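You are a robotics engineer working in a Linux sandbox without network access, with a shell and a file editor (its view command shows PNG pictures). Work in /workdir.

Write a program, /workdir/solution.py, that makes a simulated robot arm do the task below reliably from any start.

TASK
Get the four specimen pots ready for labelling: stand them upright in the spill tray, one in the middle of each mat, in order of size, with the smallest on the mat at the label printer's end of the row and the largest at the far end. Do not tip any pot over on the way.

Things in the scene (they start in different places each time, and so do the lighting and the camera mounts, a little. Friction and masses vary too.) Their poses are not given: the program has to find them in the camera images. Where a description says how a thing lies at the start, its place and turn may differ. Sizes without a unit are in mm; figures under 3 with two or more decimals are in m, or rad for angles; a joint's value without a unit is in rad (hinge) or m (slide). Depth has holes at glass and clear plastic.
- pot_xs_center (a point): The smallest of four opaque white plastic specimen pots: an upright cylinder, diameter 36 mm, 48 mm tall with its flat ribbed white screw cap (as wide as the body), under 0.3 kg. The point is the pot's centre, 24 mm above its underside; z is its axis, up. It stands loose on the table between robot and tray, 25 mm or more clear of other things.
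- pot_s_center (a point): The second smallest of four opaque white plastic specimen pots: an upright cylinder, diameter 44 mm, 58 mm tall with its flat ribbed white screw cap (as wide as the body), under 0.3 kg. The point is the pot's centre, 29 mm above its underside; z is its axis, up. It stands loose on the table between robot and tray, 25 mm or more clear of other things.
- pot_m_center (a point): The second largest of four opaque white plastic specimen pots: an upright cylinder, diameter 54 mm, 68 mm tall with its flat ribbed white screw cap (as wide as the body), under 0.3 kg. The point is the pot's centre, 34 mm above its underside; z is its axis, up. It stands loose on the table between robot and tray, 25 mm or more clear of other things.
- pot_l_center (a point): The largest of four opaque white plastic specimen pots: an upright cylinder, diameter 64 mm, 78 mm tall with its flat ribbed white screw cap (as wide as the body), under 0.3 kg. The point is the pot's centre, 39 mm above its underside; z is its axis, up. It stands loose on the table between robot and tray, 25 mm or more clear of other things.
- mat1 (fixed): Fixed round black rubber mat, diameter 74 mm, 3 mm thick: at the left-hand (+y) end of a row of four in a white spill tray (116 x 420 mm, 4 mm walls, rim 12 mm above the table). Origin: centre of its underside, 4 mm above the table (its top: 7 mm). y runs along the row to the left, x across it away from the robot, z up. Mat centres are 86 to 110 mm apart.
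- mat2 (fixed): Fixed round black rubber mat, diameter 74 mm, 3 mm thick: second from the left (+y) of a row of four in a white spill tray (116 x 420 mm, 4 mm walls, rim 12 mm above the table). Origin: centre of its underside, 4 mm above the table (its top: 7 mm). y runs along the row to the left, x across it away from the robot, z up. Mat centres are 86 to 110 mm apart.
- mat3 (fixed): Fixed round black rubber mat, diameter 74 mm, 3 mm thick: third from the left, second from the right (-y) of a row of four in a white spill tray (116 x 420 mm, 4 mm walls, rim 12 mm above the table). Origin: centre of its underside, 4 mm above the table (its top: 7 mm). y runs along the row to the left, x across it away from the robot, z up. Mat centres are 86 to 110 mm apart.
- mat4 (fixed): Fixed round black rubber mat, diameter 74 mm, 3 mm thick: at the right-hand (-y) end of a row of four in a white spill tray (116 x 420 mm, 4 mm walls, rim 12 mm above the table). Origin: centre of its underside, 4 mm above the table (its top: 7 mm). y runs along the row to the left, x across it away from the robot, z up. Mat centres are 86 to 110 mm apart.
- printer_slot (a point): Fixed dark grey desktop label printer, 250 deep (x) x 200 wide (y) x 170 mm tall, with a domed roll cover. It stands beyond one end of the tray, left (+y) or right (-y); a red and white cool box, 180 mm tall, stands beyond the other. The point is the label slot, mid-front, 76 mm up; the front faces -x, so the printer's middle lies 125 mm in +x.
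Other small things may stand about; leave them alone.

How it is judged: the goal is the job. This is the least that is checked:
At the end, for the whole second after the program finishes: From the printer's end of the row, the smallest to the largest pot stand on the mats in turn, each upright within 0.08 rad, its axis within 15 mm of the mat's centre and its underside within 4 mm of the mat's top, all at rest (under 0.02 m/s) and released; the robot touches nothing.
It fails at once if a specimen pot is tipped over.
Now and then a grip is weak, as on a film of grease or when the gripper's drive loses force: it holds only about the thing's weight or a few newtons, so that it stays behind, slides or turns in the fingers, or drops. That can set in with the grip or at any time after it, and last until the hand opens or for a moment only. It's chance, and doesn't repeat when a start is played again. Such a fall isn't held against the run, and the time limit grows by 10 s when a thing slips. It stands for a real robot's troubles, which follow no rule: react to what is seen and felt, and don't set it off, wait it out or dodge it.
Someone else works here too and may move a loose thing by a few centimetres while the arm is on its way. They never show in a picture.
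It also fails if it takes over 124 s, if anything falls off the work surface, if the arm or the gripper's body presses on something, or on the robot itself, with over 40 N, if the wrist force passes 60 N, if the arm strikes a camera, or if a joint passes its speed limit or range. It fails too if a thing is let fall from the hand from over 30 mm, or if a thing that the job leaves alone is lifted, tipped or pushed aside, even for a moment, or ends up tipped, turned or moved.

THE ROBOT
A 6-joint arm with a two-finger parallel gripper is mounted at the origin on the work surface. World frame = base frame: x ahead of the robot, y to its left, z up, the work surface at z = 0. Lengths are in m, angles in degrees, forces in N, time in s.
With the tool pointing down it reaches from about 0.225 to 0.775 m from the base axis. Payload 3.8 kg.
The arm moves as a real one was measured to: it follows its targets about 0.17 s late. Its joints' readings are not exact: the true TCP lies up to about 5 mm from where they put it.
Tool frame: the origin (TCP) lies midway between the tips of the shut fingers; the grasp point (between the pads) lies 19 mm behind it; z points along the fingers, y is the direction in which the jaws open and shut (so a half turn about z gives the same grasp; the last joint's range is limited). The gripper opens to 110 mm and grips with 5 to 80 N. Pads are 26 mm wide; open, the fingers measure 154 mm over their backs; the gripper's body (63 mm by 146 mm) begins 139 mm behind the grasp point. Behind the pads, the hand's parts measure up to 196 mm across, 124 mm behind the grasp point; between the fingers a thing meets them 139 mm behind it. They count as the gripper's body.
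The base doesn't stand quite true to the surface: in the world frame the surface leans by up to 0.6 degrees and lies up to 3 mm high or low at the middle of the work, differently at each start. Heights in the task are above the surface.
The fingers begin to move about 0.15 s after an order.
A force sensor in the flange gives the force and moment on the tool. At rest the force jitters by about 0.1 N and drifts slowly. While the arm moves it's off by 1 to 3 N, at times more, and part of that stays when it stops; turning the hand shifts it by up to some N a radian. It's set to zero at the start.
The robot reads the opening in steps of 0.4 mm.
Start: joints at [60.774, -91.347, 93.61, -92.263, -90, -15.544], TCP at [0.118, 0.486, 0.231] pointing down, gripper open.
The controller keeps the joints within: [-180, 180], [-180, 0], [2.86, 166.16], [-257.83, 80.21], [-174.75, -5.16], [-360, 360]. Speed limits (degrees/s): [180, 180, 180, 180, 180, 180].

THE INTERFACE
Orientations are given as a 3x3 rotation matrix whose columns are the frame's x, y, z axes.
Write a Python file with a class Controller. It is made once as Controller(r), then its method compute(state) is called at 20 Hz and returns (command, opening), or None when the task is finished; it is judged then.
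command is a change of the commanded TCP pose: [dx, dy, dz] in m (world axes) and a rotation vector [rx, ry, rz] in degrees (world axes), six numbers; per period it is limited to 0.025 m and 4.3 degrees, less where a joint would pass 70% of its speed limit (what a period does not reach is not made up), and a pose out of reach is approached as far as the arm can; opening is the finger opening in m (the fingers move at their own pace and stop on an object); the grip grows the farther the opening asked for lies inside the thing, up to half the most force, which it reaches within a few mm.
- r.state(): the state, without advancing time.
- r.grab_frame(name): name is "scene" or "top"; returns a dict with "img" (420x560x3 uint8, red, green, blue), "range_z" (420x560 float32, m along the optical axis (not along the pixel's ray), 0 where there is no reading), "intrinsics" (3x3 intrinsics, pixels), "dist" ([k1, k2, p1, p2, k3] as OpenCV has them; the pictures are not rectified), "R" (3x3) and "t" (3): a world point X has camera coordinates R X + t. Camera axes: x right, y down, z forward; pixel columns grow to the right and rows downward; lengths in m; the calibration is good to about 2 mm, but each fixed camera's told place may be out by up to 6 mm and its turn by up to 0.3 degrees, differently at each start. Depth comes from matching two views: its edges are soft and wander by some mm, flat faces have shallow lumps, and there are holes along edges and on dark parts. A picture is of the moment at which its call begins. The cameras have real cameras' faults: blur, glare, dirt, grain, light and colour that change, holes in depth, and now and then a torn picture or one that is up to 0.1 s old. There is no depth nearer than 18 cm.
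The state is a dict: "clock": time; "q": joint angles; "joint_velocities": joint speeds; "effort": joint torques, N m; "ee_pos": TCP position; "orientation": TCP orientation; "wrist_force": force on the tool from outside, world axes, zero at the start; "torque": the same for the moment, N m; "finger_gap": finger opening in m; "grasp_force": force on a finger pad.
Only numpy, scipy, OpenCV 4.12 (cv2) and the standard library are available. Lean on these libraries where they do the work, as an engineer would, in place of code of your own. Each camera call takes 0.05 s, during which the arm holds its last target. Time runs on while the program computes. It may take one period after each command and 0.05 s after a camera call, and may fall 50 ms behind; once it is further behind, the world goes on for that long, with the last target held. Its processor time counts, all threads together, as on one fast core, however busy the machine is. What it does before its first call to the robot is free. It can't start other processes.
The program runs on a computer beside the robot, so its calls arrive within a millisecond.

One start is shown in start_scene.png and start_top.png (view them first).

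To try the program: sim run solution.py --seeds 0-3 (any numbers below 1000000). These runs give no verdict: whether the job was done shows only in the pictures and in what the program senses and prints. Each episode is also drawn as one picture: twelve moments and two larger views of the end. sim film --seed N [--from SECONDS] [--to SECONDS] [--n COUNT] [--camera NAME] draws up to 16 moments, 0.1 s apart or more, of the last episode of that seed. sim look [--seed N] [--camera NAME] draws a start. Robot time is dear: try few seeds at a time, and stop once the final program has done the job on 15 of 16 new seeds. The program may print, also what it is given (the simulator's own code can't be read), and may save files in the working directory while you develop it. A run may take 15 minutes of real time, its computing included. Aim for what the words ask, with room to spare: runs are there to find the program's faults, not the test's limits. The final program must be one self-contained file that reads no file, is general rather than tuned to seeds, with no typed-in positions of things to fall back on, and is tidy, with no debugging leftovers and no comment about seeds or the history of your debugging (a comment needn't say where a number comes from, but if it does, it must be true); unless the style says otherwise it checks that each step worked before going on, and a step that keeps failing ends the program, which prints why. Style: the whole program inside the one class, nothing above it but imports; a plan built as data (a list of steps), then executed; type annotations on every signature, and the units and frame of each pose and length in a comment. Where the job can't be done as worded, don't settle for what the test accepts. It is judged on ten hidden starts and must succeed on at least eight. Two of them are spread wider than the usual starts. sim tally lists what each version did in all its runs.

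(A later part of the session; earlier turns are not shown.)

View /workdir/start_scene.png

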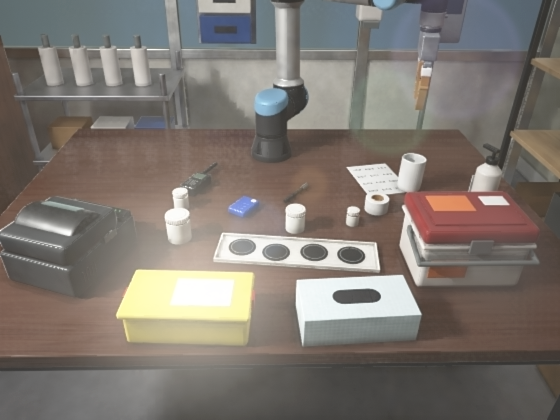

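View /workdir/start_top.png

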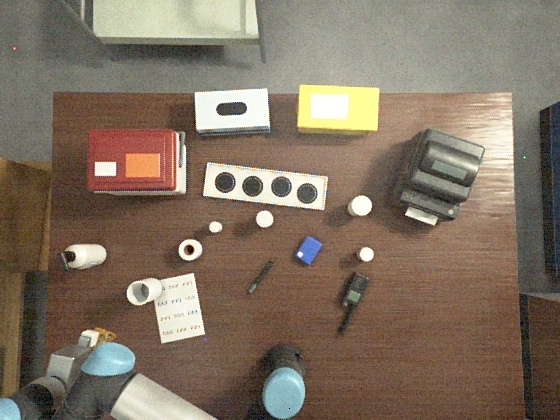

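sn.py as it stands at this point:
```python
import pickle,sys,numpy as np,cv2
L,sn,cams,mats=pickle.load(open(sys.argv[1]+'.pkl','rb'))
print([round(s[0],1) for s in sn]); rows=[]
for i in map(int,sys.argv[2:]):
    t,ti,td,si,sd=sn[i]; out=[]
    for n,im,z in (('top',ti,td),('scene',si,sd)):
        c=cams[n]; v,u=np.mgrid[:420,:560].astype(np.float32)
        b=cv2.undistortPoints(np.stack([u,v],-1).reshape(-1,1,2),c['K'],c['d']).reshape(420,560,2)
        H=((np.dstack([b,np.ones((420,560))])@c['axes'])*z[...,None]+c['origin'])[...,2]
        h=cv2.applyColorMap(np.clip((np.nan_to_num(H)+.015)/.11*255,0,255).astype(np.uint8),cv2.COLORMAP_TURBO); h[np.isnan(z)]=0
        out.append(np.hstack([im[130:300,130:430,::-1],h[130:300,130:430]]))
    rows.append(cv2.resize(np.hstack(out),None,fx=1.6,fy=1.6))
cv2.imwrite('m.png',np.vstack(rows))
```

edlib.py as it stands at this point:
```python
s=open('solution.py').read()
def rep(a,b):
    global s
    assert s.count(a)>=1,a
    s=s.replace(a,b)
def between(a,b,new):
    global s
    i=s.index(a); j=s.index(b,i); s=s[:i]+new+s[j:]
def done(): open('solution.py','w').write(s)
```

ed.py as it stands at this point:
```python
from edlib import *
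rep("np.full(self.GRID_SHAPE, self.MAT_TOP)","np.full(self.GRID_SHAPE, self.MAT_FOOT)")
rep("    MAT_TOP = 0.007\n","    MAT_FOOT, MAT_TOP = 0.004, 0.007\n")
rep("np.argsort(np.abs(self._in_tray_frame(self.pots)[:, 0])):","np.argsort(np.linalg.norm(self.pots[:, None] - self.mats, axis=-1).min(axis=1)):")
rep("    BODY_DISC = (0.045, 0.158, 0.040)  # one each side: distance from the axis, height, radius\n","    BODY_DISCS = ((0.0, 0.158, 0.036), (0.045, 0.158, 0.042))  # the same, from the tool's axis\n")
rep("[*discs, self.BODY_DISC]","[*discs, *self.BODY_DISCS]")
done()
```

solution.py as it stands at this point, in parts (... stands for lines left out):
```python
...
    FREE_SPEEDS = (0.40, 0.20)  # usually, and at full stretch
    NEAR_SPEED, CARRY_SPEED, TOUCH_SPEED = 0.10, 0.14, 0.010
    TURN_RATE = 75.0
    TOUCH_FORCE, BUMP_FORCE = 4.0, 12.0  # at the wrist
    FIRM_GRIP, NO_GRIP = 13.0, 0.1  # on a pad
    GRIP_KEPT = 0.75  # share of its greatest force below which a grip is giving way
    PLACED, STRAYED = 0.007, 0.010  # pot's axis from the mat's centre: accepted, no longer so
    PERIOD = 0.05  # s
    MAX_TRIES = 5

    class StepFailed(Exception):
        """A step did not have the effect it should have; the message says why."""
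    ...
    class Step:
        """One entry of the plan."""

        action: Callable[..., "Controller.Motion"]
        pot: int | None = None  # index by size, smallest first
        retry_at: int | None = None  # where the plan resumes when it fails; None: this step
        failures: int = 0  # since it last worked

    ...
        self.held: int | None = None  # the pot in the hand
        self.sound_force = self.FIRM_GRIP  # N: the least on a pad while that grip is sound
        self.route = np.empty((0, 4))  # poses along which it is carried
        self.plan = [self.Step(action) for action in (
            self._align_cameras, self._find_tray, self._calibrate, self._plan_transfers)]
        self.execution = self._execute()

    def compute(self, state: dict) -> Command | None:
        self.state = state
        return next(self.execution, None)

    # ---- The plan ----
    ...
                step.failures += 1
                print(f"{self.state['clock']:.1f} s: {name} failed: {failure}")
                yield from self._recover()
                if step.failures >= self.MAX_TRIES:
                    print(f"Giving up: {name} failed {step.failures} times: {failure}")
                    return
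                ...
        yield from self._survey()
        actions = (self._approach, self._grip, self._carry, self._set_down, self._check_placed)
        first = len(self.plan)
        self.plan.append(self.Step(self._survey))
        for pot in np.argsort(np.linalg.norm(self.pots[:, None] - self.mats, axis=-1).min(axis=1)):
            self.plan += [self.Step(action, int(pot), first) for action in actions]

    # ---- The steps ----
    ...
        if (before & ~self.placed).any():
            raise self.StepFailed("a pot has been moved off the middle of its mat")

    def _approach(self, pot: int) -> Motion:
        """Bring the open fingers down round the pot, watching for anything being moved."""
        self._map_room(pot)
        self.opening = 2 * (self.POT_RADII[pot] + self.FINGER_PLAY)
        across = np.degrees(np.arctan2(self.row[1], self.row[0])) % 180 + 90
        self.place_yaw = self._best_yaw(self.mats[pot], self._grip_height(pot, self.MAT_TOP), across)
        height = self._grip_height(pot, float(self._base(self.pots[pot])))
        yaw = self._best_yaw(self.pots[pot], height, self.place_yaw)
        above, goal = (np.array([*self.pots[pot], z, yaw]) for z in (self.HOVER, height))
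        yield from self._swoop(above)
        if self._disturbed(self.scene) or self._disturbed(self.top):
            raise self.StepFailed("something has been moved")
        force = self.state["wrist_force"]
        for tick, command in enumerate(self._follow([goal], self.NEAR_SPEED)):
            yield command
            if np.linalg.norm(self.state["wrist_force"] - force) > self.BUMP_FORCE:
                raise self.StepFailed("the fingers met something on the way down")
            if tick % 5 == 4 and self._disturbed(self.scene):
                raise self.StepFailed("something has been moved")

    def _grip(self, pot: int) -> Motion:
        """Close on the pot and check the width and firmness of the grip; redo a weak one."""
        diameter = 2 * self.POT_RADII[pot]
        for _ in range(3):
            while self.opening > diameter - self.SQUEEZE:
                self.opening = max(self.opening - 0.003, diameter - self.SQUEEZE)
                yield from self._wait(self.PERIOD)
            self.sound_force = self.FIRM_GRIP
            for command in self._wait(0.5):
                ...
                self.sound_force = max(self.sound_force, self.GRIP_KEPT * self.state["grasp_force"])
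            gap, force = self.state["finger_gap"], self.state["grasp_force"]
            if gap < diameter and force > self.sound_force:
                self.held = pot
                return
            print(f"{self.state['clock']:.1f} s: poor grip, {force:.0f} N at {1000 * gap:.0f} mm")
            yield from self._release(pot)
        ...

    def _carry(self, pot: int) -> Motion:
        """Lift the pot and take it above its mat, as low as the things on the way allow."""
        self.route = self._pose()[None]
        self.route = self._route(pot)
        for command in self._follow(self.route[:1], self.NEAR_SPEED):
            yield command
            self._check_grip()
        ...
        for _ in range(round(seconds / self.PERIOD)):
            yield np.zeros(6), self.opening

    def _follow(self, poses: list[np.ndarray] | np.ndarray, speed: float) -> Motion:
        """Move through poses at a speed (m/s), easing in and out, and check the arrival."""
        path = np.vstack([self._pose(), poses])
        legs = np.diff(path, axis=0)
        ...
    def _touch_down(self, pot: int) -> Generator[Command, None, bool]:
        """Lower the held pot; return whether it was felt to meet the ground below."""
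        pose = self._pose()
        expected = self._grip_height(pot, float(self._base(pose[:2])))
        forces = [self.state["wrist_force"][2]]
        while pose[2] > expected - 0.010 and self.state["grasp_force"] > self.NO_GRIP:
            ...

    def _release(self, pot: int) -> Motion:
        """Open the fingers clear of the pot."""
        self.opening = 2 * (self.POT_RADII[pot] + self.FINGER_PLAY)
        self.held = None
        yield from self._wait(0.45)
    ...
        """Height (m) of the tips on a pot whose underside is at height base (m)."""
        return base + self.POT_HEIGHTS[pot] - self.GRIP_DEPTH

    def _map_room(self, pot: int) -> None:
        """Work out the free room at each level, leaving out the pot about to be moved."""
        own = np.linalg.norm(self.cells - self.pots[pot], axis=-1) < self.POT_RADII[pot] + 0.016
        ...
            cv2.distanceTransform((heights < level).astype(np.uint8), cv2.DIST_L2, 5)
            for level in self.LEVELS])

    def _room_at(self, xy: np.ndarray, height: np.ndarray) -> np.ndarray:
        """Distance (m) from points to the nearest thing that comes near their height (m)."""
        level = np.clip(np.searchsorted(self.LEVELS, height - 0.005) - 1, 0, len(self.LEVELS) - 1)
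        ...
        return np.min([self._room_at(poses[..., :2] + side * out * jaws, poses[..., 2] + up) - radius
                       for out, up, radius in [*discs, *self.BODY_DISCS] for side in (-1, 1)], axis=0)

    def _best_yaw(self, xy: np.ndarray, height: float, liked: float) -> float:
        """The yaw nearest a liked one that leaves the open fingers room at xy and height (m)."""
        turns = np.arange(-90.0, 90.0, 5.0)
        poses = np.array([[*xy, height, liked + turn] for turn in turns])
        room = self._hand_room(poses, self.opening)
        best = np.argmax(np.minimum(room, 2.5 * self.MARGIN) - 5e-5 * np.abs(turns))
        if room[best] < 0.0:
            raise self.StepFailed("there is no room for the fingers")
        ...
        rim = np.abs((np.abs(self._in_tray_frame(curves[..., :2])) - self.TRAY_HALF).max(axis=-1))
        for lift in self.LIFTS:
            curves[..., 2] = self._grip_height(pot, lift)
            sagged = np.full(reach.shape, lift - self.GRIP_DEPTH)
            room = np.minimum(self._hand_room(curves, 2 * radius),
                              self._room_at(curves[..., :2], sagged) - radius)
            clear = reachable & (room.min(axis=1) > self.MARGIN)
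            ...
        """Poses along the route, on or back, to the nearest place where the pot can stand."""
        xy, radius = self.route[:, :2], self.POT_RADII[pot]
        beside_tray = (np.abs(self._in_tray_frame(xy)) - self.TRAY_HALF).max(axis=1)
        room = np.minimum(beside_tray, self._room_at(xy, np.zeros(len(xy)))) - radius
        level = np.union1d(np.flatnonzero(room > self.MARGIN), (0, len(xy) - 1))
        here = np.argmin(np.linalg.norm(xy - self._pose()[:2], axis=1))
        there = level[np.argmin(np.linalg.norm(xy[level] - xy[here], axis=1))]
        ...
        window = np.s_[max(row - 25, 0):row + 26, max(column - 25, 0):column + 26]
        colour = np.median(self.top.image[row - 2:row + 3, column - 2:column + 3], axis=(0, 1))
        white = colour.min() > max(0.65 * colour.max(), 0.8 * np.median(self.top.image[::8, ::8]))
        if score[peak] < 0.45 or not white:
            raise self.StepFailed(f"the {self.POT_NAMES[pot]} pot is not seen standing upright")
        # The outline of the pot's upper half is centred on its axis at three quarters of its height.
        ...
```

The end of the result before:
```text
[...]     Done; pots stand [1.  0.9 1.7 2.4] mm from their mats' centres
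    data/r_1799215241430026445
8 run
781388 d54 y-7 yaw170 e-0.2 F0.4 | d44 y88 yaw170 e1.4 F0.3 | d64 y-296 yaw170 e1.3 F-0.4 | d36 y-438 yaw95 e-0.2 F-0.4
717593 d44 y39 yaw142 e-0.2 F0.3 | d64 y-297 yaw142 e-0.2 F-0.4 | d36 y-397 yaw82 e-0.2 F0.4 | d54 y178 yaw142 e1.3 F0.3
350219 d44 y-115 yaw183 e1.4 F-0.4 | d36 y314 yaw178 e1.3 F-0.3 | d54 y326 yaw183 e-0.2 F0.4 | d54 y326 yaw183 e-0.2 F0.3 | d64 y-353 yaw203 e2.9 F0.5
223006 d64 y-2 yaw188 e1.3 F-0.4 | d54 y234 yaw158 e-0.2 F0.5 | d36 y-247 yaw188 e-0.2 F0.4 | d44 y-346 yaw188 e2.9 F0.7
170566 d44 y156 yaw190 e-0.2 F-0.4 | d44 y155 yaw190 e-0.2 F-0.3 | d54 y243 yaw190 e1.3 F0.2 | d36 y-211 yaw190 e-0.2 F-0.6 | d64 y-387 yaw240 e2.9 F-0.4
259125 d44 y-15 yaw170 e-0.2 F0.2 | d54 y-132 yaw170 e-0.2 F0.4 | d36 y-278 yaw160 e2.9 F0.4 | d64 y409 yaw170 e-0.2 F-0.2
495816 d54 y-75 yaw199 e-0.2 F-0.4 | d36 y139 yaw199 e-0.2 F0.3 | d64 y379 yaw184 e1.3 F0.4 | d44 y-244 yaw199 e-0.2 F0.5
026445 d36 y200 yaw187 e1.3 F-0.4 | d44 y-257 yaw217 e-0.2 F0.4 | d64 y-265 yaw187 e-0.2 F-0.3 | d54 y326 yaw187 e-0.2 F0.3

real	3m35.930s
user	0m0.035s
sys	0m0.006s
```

```bash
cd /workdir; cp data/r_*.pkl old/; python3 sn.py data/r_1799215134548781388 0 1 2; cat > sc.py <<'E'
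import pickle,glob,numpy as np,cv2,sys,importlib
from scipy import ndimage
src=open('solution.py').read().replace("        if score[peak] < 0.45","        self.sc.append((score[peak],np.where(np.linalg.norm(self.cells-centre,axis=-1)>.03,score,-9).max()))\n        if 0 and score[peak] < 0.45").replace("or not white:","and not white:")
g={}; exec(src,g); C=g['Controller']; out=[]
for fn in sorted(glob.glob('old/r_*.pkl')):
    L,sn,cams,mats=pickle.load(open(fn,'rb'))
    if not len(mats): continue
    k=cams['top']
    class R:
        def state(s): return dict(ee_pos=np.zeros(3),orientation=np.eye(3))
        def grab_frame(s,n): return dict(intrinsics=k['K'],dist=k['d'],R=np.eye(3),t=np.zeros(3),range_z=np.nan_to_num(cur[2]),img=cur[1])
    cur=sn[0]; c=C(R()); T=c.top; T.axes=k['axes']; T.origin=k['origin']; T.rays=(T.bearings@T.axes).astype(np.float32)
    c.mats=mats; c.row=(mats[-1]-mats[0])/np.linalg.norm(mats[-1]-mats[0])
    for i,cur in enumerate(sn):
        T.survey(1); c.sc=[]; c._map_pots(); out.append(c.sc); a=np.array(c.sc)
        if a[:,0].min()<.6 or a[:,1].max()>.3: print(fn,i,a.round(2).tolist())
o=np.array(out); print(len(o),np.percentile(o[...,0],[0,1,5,50],axis=0).round(2),np.percentile(o[...,1],[50,95,100],axis=0).round(2))
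E
python3 sc.py; ls -t pics | head -8
```

View /workdir/m.png

```text
[7.5, 19.5, 19.5, 32.4, 47.4, 61.2]
old/r_1799215134548781388.pkl 1 [[0.41999998688697815, 0.23000000417232513], [0.8100000023841858, 0.25], [0.9100000262260437, 0.0], [0.9300000071525574, 0.0]]
old/r_1799215134672223006.pkl 3 [[0.8600000143051147, 0.3100000023841858], [0.8500000238418579, 0.07000000029802322], [0.8899999856948853, 0.0], [0.8999999761581421, 0.019999999552965164]]
133 [[0.42 0.74 0.82 0.84]
 [0.71 0.75 0.82 0.84]
 [0.78 0.77 0.84 0.89]
 [0.86 0.84 0.89 0.92]] [[0.16 0.1  0.   0.  ]
 [0.26 0.14 0.03 0.05]
 [0.31 0.25 0.06 0.06]]
film_73_141.png
film_73_116.png
film_73_106.png
film_73_23.png
film_73_22.png
film_73_21.png
film_73_20.png
film_73_11.png
[ WARN:0@0.176] global loadsave.cpp:1063 imwrite_ Unsupported depth image for selected encoder is fallbacked to CV_8U.
```

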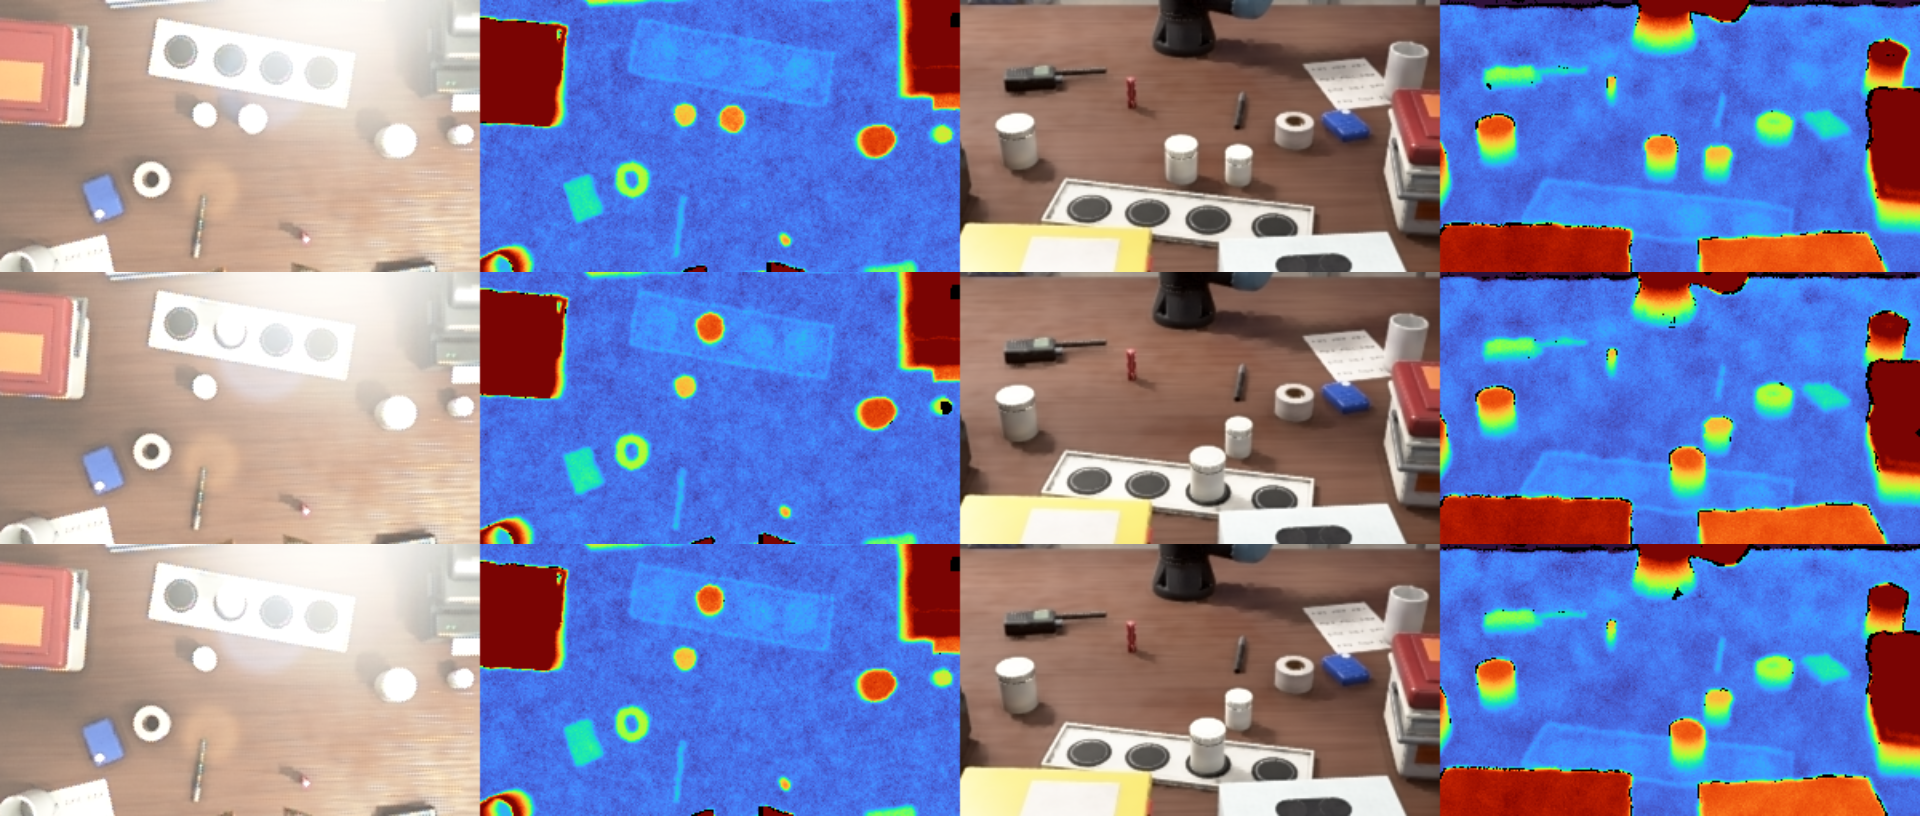

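```bash
cd /workdir; cat > ed.py <<'E'
from edlib import *
rep("    MAX_TRIES = 5\n","    MOVE_TRIES, LOOK_TRIES = 5, 15\n")
rep('''        action: Callable[..., "Controller.Motion"]
''','''        action: Callable[..., "Controller.Motion"]
        tries: int  # failures in a row that end the program
''')
rep("step.failures >= self.MAX_TRIES","step.failures >= step.tries")
between("        self.plan = [self.Step(action)","        self.execution",'''        self.plan = [
            self.Step(self._align_cameras, self.LOOK_TRIES),
            self.Step(self._find_tray, self.LOOK_TRIES),
            self.Step(self._calibrate, self.MOVE_TRIES),
            self.Step(self._plan_transfers, self.LOOK_TRIES),
        ]
''')
rep("self.Step(self._survey))","self.Step(self._survey, self.LOOK_TRIES))")
rep("self.Step(action, int(pot), first)","self.Step(action, self.MOVE_TRIES, int(pot), first)")
rep("self.TOUCH_FORCE, BUMP","") if 0 else None
rep("TOUCH_FORCE, BUMP_FORCE = 4.0, 12.0","TOUCH_FORCE, BUMP_FORCE = 4.0, 8.0")
between("    def _approach","    def _grip(",'''    def _approach(self, pot: int) -> Motion:
        """Bring the open fingers down round the pot, watching for anything being moved."""
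        self._map_room(pot)
        if self._room_at(self.mats[pot], 0.0) < self.POT_RADII[pot]:
            raise self.StepFailed("something is in the way on its mat")
        self.opening = self._open_gap(pot)
        across = np.degrees(np.arctan2(self.row[1], self.row[0])) % 180 + 90
        self.place_yaw = self._best_yaw(pot, self.mats[pot], across)
        yaw = self._best_yaw(pot, self.pots[pot], self.place_yaw)
        yield from self._swoop(np.array([*self.pots[pot], self.HOVER, yaw]))
        if self._disturbed(self.scene) or self._disturbed(self.top):
            raise self.StepFailed("something has been moved")
        # The tips pass the lid's height slowly, so that landing on it would do no harm.
        grip = self._grip_height(pot, self._base(self.pots[pot]))
        lid = grip + self.GRIP_DEPTH
        descent = [np.array([*self.pots[pot], z, yaw]) for z in (lid + 0.012, lid - 0.008, grip)]
        speeds = np.array([self.NEAR_SPEED, 2 * self.TOUCH_SPEED, self.NEAR_SPEED / 2])
        force = self.state["wrist_force"]
        for tick, command in enumerate(self._follow(descent, speeds)):
            yield command
            if np.linalg.norm(self.state["wrist_force"] - force) > self.BUMP_FORCE:
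                yield self._command(self._pose() + (0.0, 0.0, 0.01, 0.0))
                raise self.StepFailed("the fingers met something on the way down")
            if tick % 8 == 7 and self._disturbed(self.scene):
                raise self.StepFailed("something has been moved")

''')
between("    def _best_yaw","        best = np.argmax(np.minimum",'''    def _best_yaw(self, pot: int, xy: np.ndarray, liked: float) -> float:
        """The yaw nearest a liked one that leaves the open fingers room round a pot at xy (m)."""
        turns = np.arange(-90.0, 90.0, 5.0)
        height = self._grip_height(pot, self._base(xy))
        poses = np.array([[*xy, height, liked + turn] for turn in turns])
        room = self._hand_room(poses, self._open_gap(pot))
''')
rep("        self.opening = 2 * (self.POT_RADII[pot] + self.FINGER_PLAY)\n","        self.opening = self._open_gap(pot)\n")
rep('''    def _map_room(self''','''    def _open_gap(self, pot: int) -> float:
        """The opening (m) with which the fingers pass a pot."""
        return 2 * (self.POT_RADII[pot] + self.FINGER_PLAY)

    def _map_room(self''')
rep("float(self._base(pose[:2]))","self._base(pose[:2])")
rep('''speed: float) -> Motion:
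        """Move through poses at a speed (m/s), easing''','''speed: float | np.ndarray) -> Motion:
        """Move through poses at a speed (m/s, or one a leg), easing''')
rep("def _room_at(self, xy: np.ndarray, height: np.ndarray)","def _room_at(self, xy: np.ndarray, height: float | np.ndarray)")
rep('''            sagged = np.full(reach.shape, lift - self.GRIP_DEPTH)
''','''            sagged = lift - self.GRIP_DEPTH  # the underside, should the pot slide down
''')
rep('''        room = np.minimum(beside_tray, self._room_at(xy, np.zeros(len(xy)))) - radius
''','''        standing = self.route.copy()
        standing[:, 2] = self._grip_height(pot, 0.0)
        room = np.min([beside_tray - radius, self._room_at(xy, 0.0) - radius,
                       self._hand_room(standing, self._open_gap(pot))], axis=0)
''')
rep('''        self.route = self._pose()[None]
        self.route = self._route(pot)
''','''        self.route = self._route(pot)
''')
rep('''                self.held = pot
''','''                self.held, self.route = pot, self._pose()[None]
''')
done()
E
python3 ed.py; cat solution.py; awk 'length>100{print FILENAME": "FNR": "length}' solution.py
```

View /workdir/pics/film_73_141.png

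```text
from collections.abc import Callable, Generator
from contextlib import suppress
from dataclasses import dataclass
from itertools import product

import cv2
import numpy as np
from scipy import ndimage


class Controller:
    """Stands four specimen pots on the mats of a spill tray, smallest at the printer's end.

    Units are m, s, N and degrees. Two frames are used:
      world: the robot's base frame, as its joints report it.
      map:   x and y as the top camera reports them, z the height above the table.
    A pose is [x, y, z, yaw] of the TCP with the fingers pointing down; yaw is the direction
    of the jaws, counted about z from +x. Poses are in the map frame unless marked otherwise.
    """

    Command = tuple[np.ndarray, float]  # change of pose (m, degrees, world axes), opening (m)
    Motion = Generator[Command, None, None]

    # The things (lengths in m, heights above the table).
    POT_NAMES = ("smallest", "second smallest", "second largest", "largest")
    POT_RADII = (0.018, 0.022, 0.027, 0.032)
    POT_HEIGHTS = (0.048, 0.058, 0.068, 0.078)
    MAT_RADIUS = 0.037
    MAT_FOOT, MAT_TOP = 0.004, 0.007
    TRAY_HALF = np.array([0.058, 0.210])  # across and along the row
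    FLAT = 0.015  # anything lower counts as table or tray

    # The hand (m, tool frame). A finger is a stack of discs: distance of the centre
    # behind the pad's face, height above the tip, radius.
    FINGER_DISCS = ((0.011, 0.0, 0.015), (0.018, 0.040, 0.018), (0.025, 0.065, 0.022))
    BODY_DISCS = ((0.0, 0.158, 0.036), (0.045, 0.158, 0.042))  # the same, from the tool's axis
    BODY_FACE = 0.025  # from the tool's axis to the broad face of the body
    BODY_BAND = (0.175, 0.215)  # heights above the tip at which that face is flat
    FULL_OPENING = 0.110

    # The map's grid (m, map frame).
    GRID_ORIGIN = np.array([0.15, -0.75])
    GRID_SHAPE = (200, 375)
    CELL = 0.004
    LEVELS = np.arange(0.015, 0.22, 0.01)  # heights at which free room is worked out
    WORK_CENTRE = np.array([0.5, 0.0])

    # Handling (m, m/s, degrees/s, N).
    LOOKOUT = np.array([0.27, 0.0, 0.25, 90.0])  # pose that leaves both cameras a free view
    OVERHEAD = 0.205  # height of the tips that clears printer and cool box
    HOVER = 0.115  # height of the tips from which a pot is approached
    GRIP_DEPTH = 0.022  # tips below a pot's top
    FINGER_PLAY = 0.014  # between each open pad and the pot
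    SQUEEZE = 0.004  # opening asked for inside the pot's diameter
    LIFTS = (0.038, 0.065, 0.095, 0.125, 0.2)  # heights of a carried pot's underside
    MARGIN = 0.010  # least room kept round the hand and its load
    FREE_SPEEDS = (0.40, 0.20)  # usually, and at full stretch
    NEAR_SPEED, CARRY_SPEED, TOUCH_SPEED = 0.10, 0.14, 0.010
    TURN_RATE = 75.0
    TOUCH_FORCE, BUMP_FORCE = 4.0, 8.0  # at the wrist
    FIRM_GRIP, NO_GRIP = 13.0, 0.1  # on a pad
    GRIP_KEPT = 0.75  # share of its greatest force below which a grip is giving way
    PLACED, STRAYED = 0.007, 0.010  # pot's axis from the mat's centre: accepted, no longer so
    PERIOD = 0.05  # s
    MOVE_TRIES, LOOK_TRIES = 5, 15

    class StepFailed(Exception):
        """A step did not have the effect it should have; the message says why."""

    @dataclass
    class Step:
        """One entry of the plan."""

        action: Callable[..., "Controller.Motion"]
        tries: int  # failures in a row that end the program
        pot: int | None = None  # index by size, smallest first
        retry_at: int | None = None  # where the plan resumes when it fails; None: this step
        failures: int = 0  # since it last worked

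    class Camera:
        """A fixed camera whose depth is turned into points: x, y as told, z above the table."""

        def __init__(self, robot: object, name: str) -> None:
            self.robot, self.name = robot, name
            frame = robot.grab_frame(name)
            self.intrinsics, self.distortion = frame["intrinsics"], frame["dist"]
            rows, cols = frame["range_z"].shape
            pixels = np.dstack(np.meshgrid(np.arange(cols), np.arange(rows))).astype(np.float32)
            flat = cv2.undistortPoints(pixels.reshape(-1, 1, 2), self.intrinsics, self.distortion)
            self.bearings = np.dstack([flat.reshape(rows, cols, 2), np.ones((rows, cols))])
            self.axes = np.array(frame["R"])  # camera coordinates @ axes -> world directions
            self.origin = -self.axes.T @ frame["t"]  # m
            self.rays = (self.bearings @ self.axes).astype(np.float32)
            self.slope = np.zeros(2)  # of the table: m of world z per m of x and of y
            self.image = self.depth = self.filled = self.cloud = np.empty(0)  # the last survey

        def grab(self, count: int) -> tuple[np.ndarray, np.ndarray]:
            """Mean picture and median depth (m, NaN in holes) of several frames."""
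            frames = [self.robot.grab_frame(self.name) for _ in range(count)]
            image = np.mean([f["img"] for f in frames], axis=0, dtype=np.float32)
            depths = np.sort([f["range_z"] for f in frames], axis=0)
            holes = (depths == 0).sum(axis=0)
            middle = np.minimum((count + holes) // 2, count - 1)
            depth = np.take_along_axis(depths, middle[None], axis=0)[0]
            return image, np.where(holes < count, depth, np.float32("nan"))

        def survey(self, count: int) -> None:
            """Take the view that things are found in and later views are compared with."""
            self.image, self.depth = self.grab(count)
            nearest = ndimage.distance_transform_edt(
                np.isnan(self.depth), return_distances=False, return_indices=True)
            self.filled = self.depth[tuple(nearest)]
            self.cloud = self.points(self.depth)

        def points(self, depth: np.ndarray) -> np.ndarray:
            """The point (m) seen in each pixel."""
            return self.rays * depth[..., None] + self.origin.astype(np.float32)

        def on_plane(self, height: float) -> np.ndarray:
            """Where (x, y in m) each pixel's ray is at a height (m) above the table."""
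            return self.points((height - self.origin[2]) / self.rays[..., 2])[..., :2]

        def pixels(self, points: np.ndarray) -> np.ndarray:
            """The (column, row) at which each point (m) is seen."""
            local = (points.reshape(-1, 3) - self.origin) @ np.linalg.inv(self.axes)
            found, _ = cv2.projectPoints(
                local, np.zeros(3), np.zeros(3), self.intrinsics, self.distortion)
            return found.reshape(*points.shape[:-1], 2).astype(np.float32)

        def level(self, centre: np.ndarray) -> None:
            """Fit the table's plane round centre (x, y in m) and count heights from it."""
            points = self.cloud[::2, ::2].reshape(-1, 3) - np.append(centre, 0.0)
            points = points[(np.abs(points) < (0.28, 0.5, 0.03)).all(axis=1)]
            terms = np.column_stack([points[:, :2], np.ones(len(points))])
            plane = np.array([0.0, 0.0, np.median(points[:, 2])])
            for tolerance in (0.012, 0.007, 0.004, 0.004):  # m
                near = np.abs(terms @ plane - points[:, 2]) < tolerance
                plane = np.linalg.lstsq(terms[near], points[near, 2], rcond=None)[0]
            self.slope = self.slope + plane[:2]
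            self.origin[2] -= plane @ np.append(self.origin[:2] - centre, 1.0)
            self.axes[:, 2] -= self.axes[:, :2] @ plane[:2]
            self.rays = (self.bearings @ self.axes).astype(np.float32)
            self.cloud = self.points(self.depth)

    def __init__(self, r: object) -> None:
        self.robot = r
        self.state = r.state()
        self.top, self.scene = self.Camera(r, "top"), self.Camera(r, "scene")
        self.commanded = self._measured_pose()  # world frame
        self.opening = self.FULL_OPENING  # m
        self.offset = np.zeros(2)  # m: map x, y minus world x, y
        self.slope = np.zeros(2)  # of the table: m of world z per m of x and of y
        self.cells = self.GRID_ORIGIN + self.CELL * np.dstack(np.indices(self.GRID_SHAPE))  # x, y
        self.heights = np.zeros(self.GRID_SHAPE, np.float32)  # m, per cell
        self.room = np.empty(0)  # m to the nearest obstacle, per level and cell
        self.mats = np.empty((0, 2))  # x, y (m, map frame), the printer's end first
        self.row = np.zeros(2)  # unit vector along the row, away from the printer
        self.pots = np.empty((0, 2))  # x, y (m, map frame), the smallest first
        self.placed = np.zeros(len(self.POT_RADII), bool)  # seen standing on its mat
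        self.surveyed = False  # whether the arm has been still since the last survey
        self.place_yaw = 0.0  # degrees
        self.held: int | None = None  # the pot in the hand
        self.sound_force = self.FIRM_GRIP  # N: the least on a pad while that grip is sound
        self.route = np.empty((0, 4))  # poses along which it is carried
        self.plan = [
            self.Step(self._align_cameras, self.LOOK_TRIES),
            self.Step(self._find_tray, self.LOOK_TRIES),
            self.Step(self._calibrate, self.MOVE_TRIES),
            self.Step(self._plan_transfers, self.LOOK_TRIES),
        ]
        self.execution = self._execute()

    def compute(self, state: dict) -> Command | None:
        self.state = state
        return next(self.execution, None)

    # ---- The plan ----

    def _execute(self) -> Motion:
        """Work through the plan, going back when a step fails and giving up if it keeps failing."""
        index = 0
        while index < len(self.plan):
            step = self.plan[index]
            if step.pot is not None and self.placed[step.pot]:
                index += 1
                continue
            name = step.action.__name__.strip("_").replace("_", " ")
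            if step.pot is not None:
                name += f" ({self.POT_NAMES[step.pot]} pot)"
            try:
                yield from step.action() if step.pot is None else step.action(step.pot)
                step.failures = 0
                index += 1
            except self.StepFailed as failure:
                step.failures += 1
                print(f"{self.state['clock']:.1f} s: {name} failed: {failure}")
                yield from self._recover()
                if step.failures >= step.tries:
                    print(f"Giving up: {name} failed {step.failures} times: {failure}")
                    return
                index = index if step.retry_at is None else step.retry_at
        print(f"Done; pots stand {np.round(1000 * self._misses(), 1)} mm from their mats' centres")

    def _plan_transfers(self) -> Motion:
        """Add the transfers, the pot nearest the tray first: it hides and blocks the others.

        Any failure resumes at the first survey, and the steps of pots in place are passed over.
        """
        yield from self._survey()
        actions = (self._approach, self._grip, self._carry, self._set_down, self._check_placed)
        first = len(self.plan)
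        self.plan.append(self.Step(self._survey, self.LOOK_TRIES))
        for pot in np.argsort(np.linalg.norm(self.pots[:, None] - self.mats, axis=-1).min(axis=1)):
            self.plan += [self.Step(action, self.MOVE_TRIES, int(pot), first) for action in actions]

    # ---- The steps ----

    def _align_cameras(self) -> Motion:
        """Level both cameras on the table, and shift the scene camera to agree on the pots."""
        yield from self._withdraw()
        for camera in (self.top, self.scene):
            camera.survey(7)
            camera.level(self.WORK_CENTRE)
        self.slope = (self.top.slope + self.scene.slope) / 2
        self._map_pots()
        shifts = [axis - seen for pot, axis in enumerate(self.pots)
                  if (seen := self._pot_from_side(pot)) is not None]
        if not shifts:
            raise self.StepFailed("the scene camera has no clear view of any pot")
        self.scene.origin[:2] += np.median(shifts, axis=0)

    def _find_tray(self) -> Motion:
        """Find the mats and the printer's end of the row."""
        yield from self._withdraw()
        for camera in (self.top, self.scene):
            camera.survey(5)
        self.mats = self._order_from_printer(self._find_mats())
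        self.row = (self.mats[-1] - self.mats[0]) / np.linalg.norm(self.mats[-1] - self.mats[0])

    def _calibrate(self) -> Motion:
        """Tie the map to the robot by showing the hand to the scene camera before the tray."""
        errors = []
        for mat in self.mats[1:3]:
            spot = np.array([*mat, self.OVERHEAD, self.LOOKOUT[3]]) - (0.12, 0.0, 0.0, 0.0)
            yield from self._swoop(spot)
            errors.append(self._hand_error())
        if np.linalg.norm(errors[0] - errors[1]) > 0.012:
            raise self.StepFailed("two views of the hand disagree")
        self.offset = np.mean(errors, axis=0)

    def _survey(self) -> Motion:
        """With the arm out of the way, map the table and see which pots are in place."""
        if self.surveyed:
            return
        yield from self._withdraw()
        self.top.survey(5)
        self.scene.survey(3)
        self._map_pots()
        before = self.placed
        self.placed = self._misses() < np.where(before, self.STRAYED, self.PLACED)
        self.surveyed = True
        if (before & ~self.placed).any():
            raise self.StepFailed("a pot has been moved off the middle of its mat")

    def _approach(self, pot: int) -> Motion:
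        """Bring the open fingers down round the pot, watching for anything being moved."""
        self._map_room(pot)
        if self._room_at(self.mats[pot], 0.0) < self.POT_RADII[pot]:
            raise self.StepFailed("something is in the way on its mat")
        self.opening = self._open_gap(pot)
        across = np.degrees(np.arctan2(self.row[1], self.row[0])) % 180 + 90
        self.place_yaw = self._best_yaw(pot, self.mats[pot], across)
        yaw = self._best_yaw(pot, self.pots[pot], self.place_yaw)
        yield from self._swoop(np.array([*self.pots[pot], self.HOVER, yaw]))
        if self._disturbed(self.scene) or self._disturbed(self.top):
            raise self.StepFailed("something has been moved")
        # The tips pass the lid's height slowly, so that landing on it would do no harm.
        grip = self._grip_height(pot, self._base(self.pots[pot]))
        lid = grip + self.GRIP_DEPTH
        descent = [np.array([*self.pots[pot], z, yaw]) for z in (lid + 0.012, lid - 0.008, grip)]
        speeds = np.array([self.NEAR_SPEED, 2 * self.TOUCH_SPEED, self.NEAR_SPEED / 2])
        force = self.state["wrist_force"]
        for tick, command in enumerate(self._follow(descent, speeds)):
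            yield command
            if np.linalg.norm(self.state["wrist_force"] - force) > self.BUMP_FORCE:
                yield self._command(self._pose() + (0.0, 0.0, 0.01, 0.0))
                raise self.StepFailed("the fingers met something on the way down")
< truncated lines 288-471 >
...> float:
        """The yaw nearest a liked one that leaves the open fingers room round a pot at xy (m)."""
        turns = np.arange(-90.0, 90.0, 5.0)
        height = self._grip_height(pot, self._base(xy))
        poses = np.array([[*xy, height, liked + turn] for turn in turns])
        room = self._hand_room(poses, self._open_gap(pot))
        best = np.argmax(np.minimum(room, 2.5 * self.MARGIN) - 5e-5 * np.abs(turns))
        if room[best] < 0.0:
            raise self.StepFailed("there is no room for the fingers")
        return liked + turns[best]

    def _curves(self, start: np.ndarray, goal: np.ndarray) -> np.ndarray:
        """Poses along many cubic Bezier curves, which leave, arrive and turn in different ways."""
        angles = np.radians(np.arange(0, 360, 30))
        compass = np.column_stack([np.cos(angles), np.sin(angles)])
        leaves = np.vstack([np.zeros(2), 0.08 * compass, 0.16 * compass, 0.28 * compass])  # m
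        front = -np.sign(self.row[1]) * np.array([self.row[1], -self.row[0]])
        arrives = np.outer((-0.1, 0.0, 0.1, 0.2, 0.32), front)  # m
        turns = (0.0, -60.0, 60.0, -110.0, 110.0)  # degrees
        handles = np.array([[start, start + (*leave, 0, turn), goal + (*arrive, 0, turn), goal]
                            for leave, arrive, turn in product(leaves, arrives, turns)])
        t = np.linspace(0.0, 1.0, 50)[:, None]
        return np.hstack([(1 - t) ** 3, 3 * t * (1 - t) ** 2, 3 * t ** 2 * (1 - t), t ** 3]) @ handles

    def _route(self, pot: int) -> np.ndarray:
        """Poses of the lowest clear curve from above the gripped pot to above its mat."""
        start, radius = self._pose(), self.POT_RADII[pot]
        goal = np.array([*self.mats[pot], 0.0, self.place_yaw])
        curves = self._curves(start, goal)
        legs = np.diff(curves, axis=1)
        durations = np.maximum(np.linalg.norm(legs[..., :2], axis=-1) / self.CARRY_SPEED,
                               np.abs(legs[..., 3]) / self.TURN_RATE)
        reach = np.linalg.norm(curves[..., :2], axis=-1)
        reachable = ((reach > 0.26) & (reach < 0.77)).all(axis=1)
        rim = np.abs((np.abs(self._in_tray_frame(curves[..., :2])) - self.TRAY_HALF).max(axis=-1))
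        for lift in self.LIFTS:
            curves[..., 2] = self._grip_height(pot, lift)
            sagged = lift - self.GRIP_DEPTH  # the underside, should the pot slide down
            room = np.minimum(self._hand_room(curves, 2 * radius),
                              self._room_at(curves[..., :2], sagged) - radius)
            clear = reachable & (room.min(axis=1) > self.MARGIN)
            if clear.any():
                risk = 1 + np.clip(0.04 - room, 0.0, None) / 0.01 + 3 * (rim < radius)
                cost = (durations * risk[:, 1:]).sum(axis=1) + 0.005 * np.abs(legs[..., 3]).sum(axis=1)
                return curves[np.argmin(np.where(clear, cost, np.inf))]
        raise self.StepFailed("there is no clear way to the mat")

    def _way_to_rest(self, pot: int) -> np.ndarray:
        """Poses along the route, on or back, to the nearest place where the pot can stand."""
        xy, radius = self.route[:, :2], self.POT_RADII[pot]
        beside_tray = (np.abs(self._in_tray_frame(xy)) - self.TRAY_HALF).max(axis=1)
        standing = self.route.copy()
        standing[:, 2] = self._grip_height(pot, 0.0)
        room = np.min([beside_tray - radius, self._room_at(xy, 0.0) - radius,
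                       self._hand_room(standing, self._open_gap(pot))], axis=0)
        level = np.union1d(np.flatnonzero(room > self.MARGIN), (0, len(xy) - 1))
        here = np.argmin(np.linalg.norm(xy - self._pose()[:2], axis=1))
        there = level[np.argmin(np.linalg.norm(xy[level] - xy[here], axis=1))]
        way = self.route[np.linspace(here, there, abs(there - here) + 1).round().astype(int)]
        way[:, 2] = self._pose()[2]
        return way

    # ---- Seeing ----

    def _in_tray_frame(self, xy: np.ndarray) -> np.ndarray:
        """Map points (m) as distances across and along the row from the tray's middle."""
        return (xy - self.mats.mean(axis=0)) @ np.array([[self.row[1], -self.row[0]], self.row]).T

    def _base(self, xy: np.ndarray) -> np.ndarray:
        """Height (m) of what a pot stands on at map points (m)."""
        if not len(self.mats):
            return np.zeros(xy.shape[:-1])
        return self.MAT_TOP * (np.abs(self._in_tray_frame(xy)) < self.TRAY_HALF).all(axis=-1)

    def _misses(self) -> np.ndarray:
        """Each pot's distance (m) from the centre of its mat."""
        return np.linalg.norm(self.pots - self.mats, axis=1)

    @staticmethod
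    def _annulus(inner: float, outer: float, size: int) -> np.ndarray:
        """Averaging kernel, 2 * size + 1 cells wide, between two radii (cells)."""
        distance = np.hypot(*np.ogrid[-size:size + 1, -size:size + 1])
        kernel = ((distance >= inner) & (distance <= outer)).astype(np.float32)
        return kernel / kernel.sum()

    def _mat_evidence(self, camera: Camera, zoom: int) -> np.ndarray:
        """For each cell of the grid made zoom times finer: the share of a mat's edge seen round it.

        Only the edge's direction counts, not its contrast, so mats in glare or shade still show.
        """
        plane = np.dstack([self.cells, np.full(self.GRID_SHAPE, self.MAT_FOOT)])
        pixels = cv2.resize(camera.pixels(plane), None, fx=zoom, fy=zoom)
        grey = cv2.remap(camera.image.mean(axis=2), pixels, None, cv2.INTER_LINEAR)
        heights = cv2.dilate(camera.points(camera.filled)[..., 2], np.ones((3, 3), np.uint8))
        low = np.abs(cv2.remap(heights, pixels, None, cv2.INTER_NEAREST)) < 0.025
        gradient = np.array(np.gradient(cv2.GaussianBlur(grey, (0, 0), 1.0)))
        strength = np.hypot(*gradient)
        direction = low * gradient / (strength + 2 * np.median(strength[low]) + 1e-3)
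        radius = self.MAT_RADIUS * zoom / self.CELL
        size = int(radius) + 3
        outward = np.mgrid[-size:size + 1, -size:size + 1] / radius
        kernels = outward * self._annulus(radius - 0.5, radius + 1.5, size)
        return sum(cv2.filter2D(part, -1, kernel) for part, kernel in zip(direction, kernels))

    def _find_mats(self) -> np.ndarray:
        """Centres (x, y in m, map frame) of a row of four dark discs, from right to left."""
        zoom = 2
        places = cv2.resize(self.cells, None, fx=zoom, fy=zoom).reshape(-1, 2)
        above, aslant = (self._mat_evidence(camera, zoom).ravel() for camera in (self.top, self.scene))
        mats, allowed = np.empty((0, 2)), np.ones(len(places), bool)
        for _ in self.POT_RADII:
            peak = np.argmax((above + aslant) * allowed)
            if above[peak] + aslant[peak] < 0.3:
                raise self.StepFailed(f"only {len(mats)} of the mats are seen")
            # The scene camera only makes up for what the top camera does not see.
            near = np.linalg.norm(places - places[peak], axis=1) < 0.012
            score = above[near] + aslant[near] * max(1 - above[near].max() / 0.7, 0.0)
            weights = np.clip(score - 0.6 * score.max(), 0.0, None)
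            mats = np.vstack([mats, np.average(places[near], axis=0, weights=weights)])
            gap = np.linalg.norm(places[:, None] - mats, axis=-1).min(axis=1)
            allowed = (gap > 0.078) & (gap < 0.12)  # m, where the next mat can be
            if len(mats) > 1:
                normal = np.linalg.svd(mats - mats.mean(axis=0))[2][1]
                allowed &= np.abs((places - mats.mean(axis=0)) @ normal) < 0.04
        return mats[np.argsort(mats[:, 1])]

    def _order_from_printer(self, mats: np.ndarray) -> np.ndarray:
        """The mats (m, map frame), starting at the end whose tall neighbour is not red."""
        points = np.vstack([self.top.cloud, self.scene.cloud])
        colours = np.vstack([self.top.image, self.scene.image])
        red = colours[..., 0] > 1.4 * colours[..., 1:].max(axis=-1) + 10
        tall = ((points[..., 2] > 0.11) & (points[..., 2] < 0.2)
                & (np.abs(points[..., 0] - mats[:, 0].mean()) < 0.3) & (np.abs(points[..., 1]) < 0.9))
        right, left = tall & (points[..., 1] < mats[0, 1]), tall & (points[..., 1] > mats[-1, 1])
        if min(right.sum(), left.sum()) < 500:
            raise self.StepFailed("printer and cool box are not both seen")
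        right_red, left_red = red[right].mean(), red[left].mean()
        if max(right_red, left_red) < 3 * min(right_red, left_red) + 0.02:
            raise self.StepFailed("the printer cannot be told from the cool box")
        return mats if right_red < left_red else mats[::-1]

    def _map_pots(self) -> None:
        """Turn the top camera's survey into a map of heights, and find the pots in it."""
        raised = cv2.erode(self.top.filled, np.ones((5, 5), np.uint8))  # holes count as high
        cloud = self.top.points(np.where(np.isnan(self.top.depth), raised, self.top.depth))
        points = cloud[cloud[..., 2] < self.LEVELS[-1]]
        cells = np.rint((points[:, :2] - self.GRID_ORIGIN) / self.CELL).astype(int)
        inside = ((cells >= 0) & (cells < self.GRID_SHAPE)).all(axis=1)
        heights = np.zeros(self.GRID_SHAPE, np.float32)
        np.maximum.at(heights, tuple(cells[inside].T), points[inside, 2])
        self.heights = cv2.medianBlur(heights, 3)
        self.pots = np.array([self._find_pot(pot) for pot in range(len(self.POT_RADII))])

    def _find_pot(self, pot: int) -> np.ndarray:
        """Axis (x, y in m, map frame) of the free-standing white disc of a pot's size and height."""
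        radius, height = self.POT_RADII[pot], self.POT_HEIGHTS[pot]
        base = self._base(self.cells)
        excess = self.heights - base - height
        cells, size = radius / self.CELL, int(radius / self.CELL) + 4
        lid = cv2.filter2D(np.float32(np.abs(excess) < 0.0055), -1, self._annulus(0, cells - 1, size))
        around = cv2.filter2D(np.float32(excess > -0.01), -1, self._annulus(cells + 1.5, cells + 3, size))
        score = cv2.blur(lid - 2 * around, (3, 3))
        peak = np.unravel_index(np.argmax(score), score.shape)
        centre, floor = self.cells[peak], base[peak]
        column, row = np.rint(self.top.pixels(np.append(centre, floor + height))).astype(int)
        window = np.s_[max(row - 25, 0):row + 26, max(column - 25, 0):column + 26]
        colour = np.median(self.top.image[row - 2:row + 3, column - 2:column + 3], axis=(0, 1))
        white = colour.min() > max(0.65 * colour.max(), 0.8 * np.median(self.top.image[::8, ::8]))
        if score[peak] < 0.45 or not white:
            raise self.StepFailed(f"the {self.POT_NAMES[pot]} pot is not seen standing upright")
        # The outline of the pot's upper half is centred on its axis at three quarters of its height.
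        upper = self.top.points(self.top.filled)[window][..., 2] > floor + height / 2
        outline = self.top.on_plane(floor + 0.75 * height)[window][upper]
        for _ in range(3):
            centre = outline[np.linalg.norm(outline - centre, axis=1) < radius + 0.012].mean(axis=0)
        return centre

    def _pot_from_side(self, pot: int) -> np.ndarray | None:
        """A pot's axis (x, y in m) as the scene camera places it, or None if partly hidden."""
        radius, height, centre = self.POT_RADII[pot], self.POT_HEIGHTS[pot], self.pots[pot]
        cloud = self.scene.cloud
        points = cloud[(cloud[..., 2] > self.FLAT) & (cloud[..., 2] < height + 0.008)]
        sight = self.scene.origin - np.append(centre, height / 2)
        toward = sight[:2] / np.linalg.norm(sight[:2])
        axes = np.array([toward, [-toward[1], toward[0]]])
        for reach in (0.02, 0.015, 0.012, 0.012):  # m beyond the pot's side
            own = points[np.linalg.norm(points[:, :2] - centre, axis=1) < radius + reach]
            forward, sideways = axes @ (own[:, :2] - centre).T
            wall = (own[:, 2] < height - 0.012) & (np.abs(sideways) < 0.6 * radius)
            if wall.sum() < 10:
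                return None
            ahead = np.median(forward[wall] - np.sqrt(radius ** 2 - sideways[wall] ** 2))
            centre = centre + np.array([ahead, sideways.mean()]) @ axes
        distance = np.linalg.norm(sight)
        area = (2 * radius * (height - self.FLAT) * np.linalg.norm(sight[:2])
                + np.pi * radius ** 2 * sight[2]) / distance
        share = len(own) / (area * (self.scene.intrinsics[0, 0] / distance) ** 2)
        return centre if 0.75 < share < 1.15 else None

    def _hand_error(self) -> np.ndarray:
        """Where the scene camera sees the hand, broad face on, minus where the joints put it (m)."""
        points = self.scene.points(self.scene.grab(5)[1]).reshape(-1, 3) - self.state["ee_pos"]
        face = points[(np.abs(points[:, :2] - (self.BODY_FACE, 0.0)) < (0.03, 0.1)).all(axis=1)
                      & (points[:, 2] > self.BODY_BAND[0]) & (points[:, 2] < self.BODY_BAND[1])]
        if len(face) < 300:
            raise self.StepFailed("the scene camera does not see the hand")
        return np.array([np.median(face[:, 0]) - self.BODY_FACE, face[:, 1].mean()])

    def _disturbed(self, camera: Camera) -> bool:
        """Whether something on the table has been moved since the survey, twice running."""
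        return self._changed(camera) and self._changed(camera)

    def _changed(self, camera: Camera) -> bool:
        """Whether a new frame shows a thing gone from its place, or one that was not there."""
        depth = camera.grab(1)[1]
        block = np.ones((3, 3), np.uint8)
        farthest = cv2.dilate(np.nan_to_num(camera.depth, nan=9.0), block)
        nearest = cv2.erode(np.nan_to_num(camera.depth, nan=0.0), block)
        gone, come = depth > farthest + 0.012, depth < nearest - 0.012
        tcp = self.state["ee_pos"]
        for mask, ranges, is_new in ((gone, camera.depth, False), (come, depth, True)):
            points = camera.rays[mask] * ranges[mask][:, None] + camera.origin
            counts = ((np.abs(points[:, :2] - self.WORK_CENTRE) < (0.25, 0.55)).all(axis=1)
                      & (points[:, 2] > self.FLAT) & (points[:, 2] < 0.09))
            if is_new:
                by_hand = np.linalg.norm(points[:, :2] - tcp[:2], axis=1) < 0.12
                counts &= ~by_hand | ((points[:, 2] < tcp[2] - 0.02) & (self.held is None))
            elif self.held is not None:
                left = np.linalg.norm(points[:, :2] - self.pots[self.held], axis=1)
                counts &= left > self.POT_RADII[self.held] + 0.03
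            mask[mask] = counts
        return cv2.morphologyEx(np.uint8(gone | come), cv2.MORPH_OPEN, block).sum() > 20
solution.py: 334: 101
solution.py: 379: 106
solution.py: 419: 101
solution.py: 468: 101
solution.py: 469: 102
solution.py: 493: 102
solution.py: 514: 103
solution.py: 579: 103
solution.py: 603: 102
solution.py: 625: 101
solution.py: 630: 102
solution.py: 631: 106
solution.py: 641: 101
solution.py: 671: 101
```

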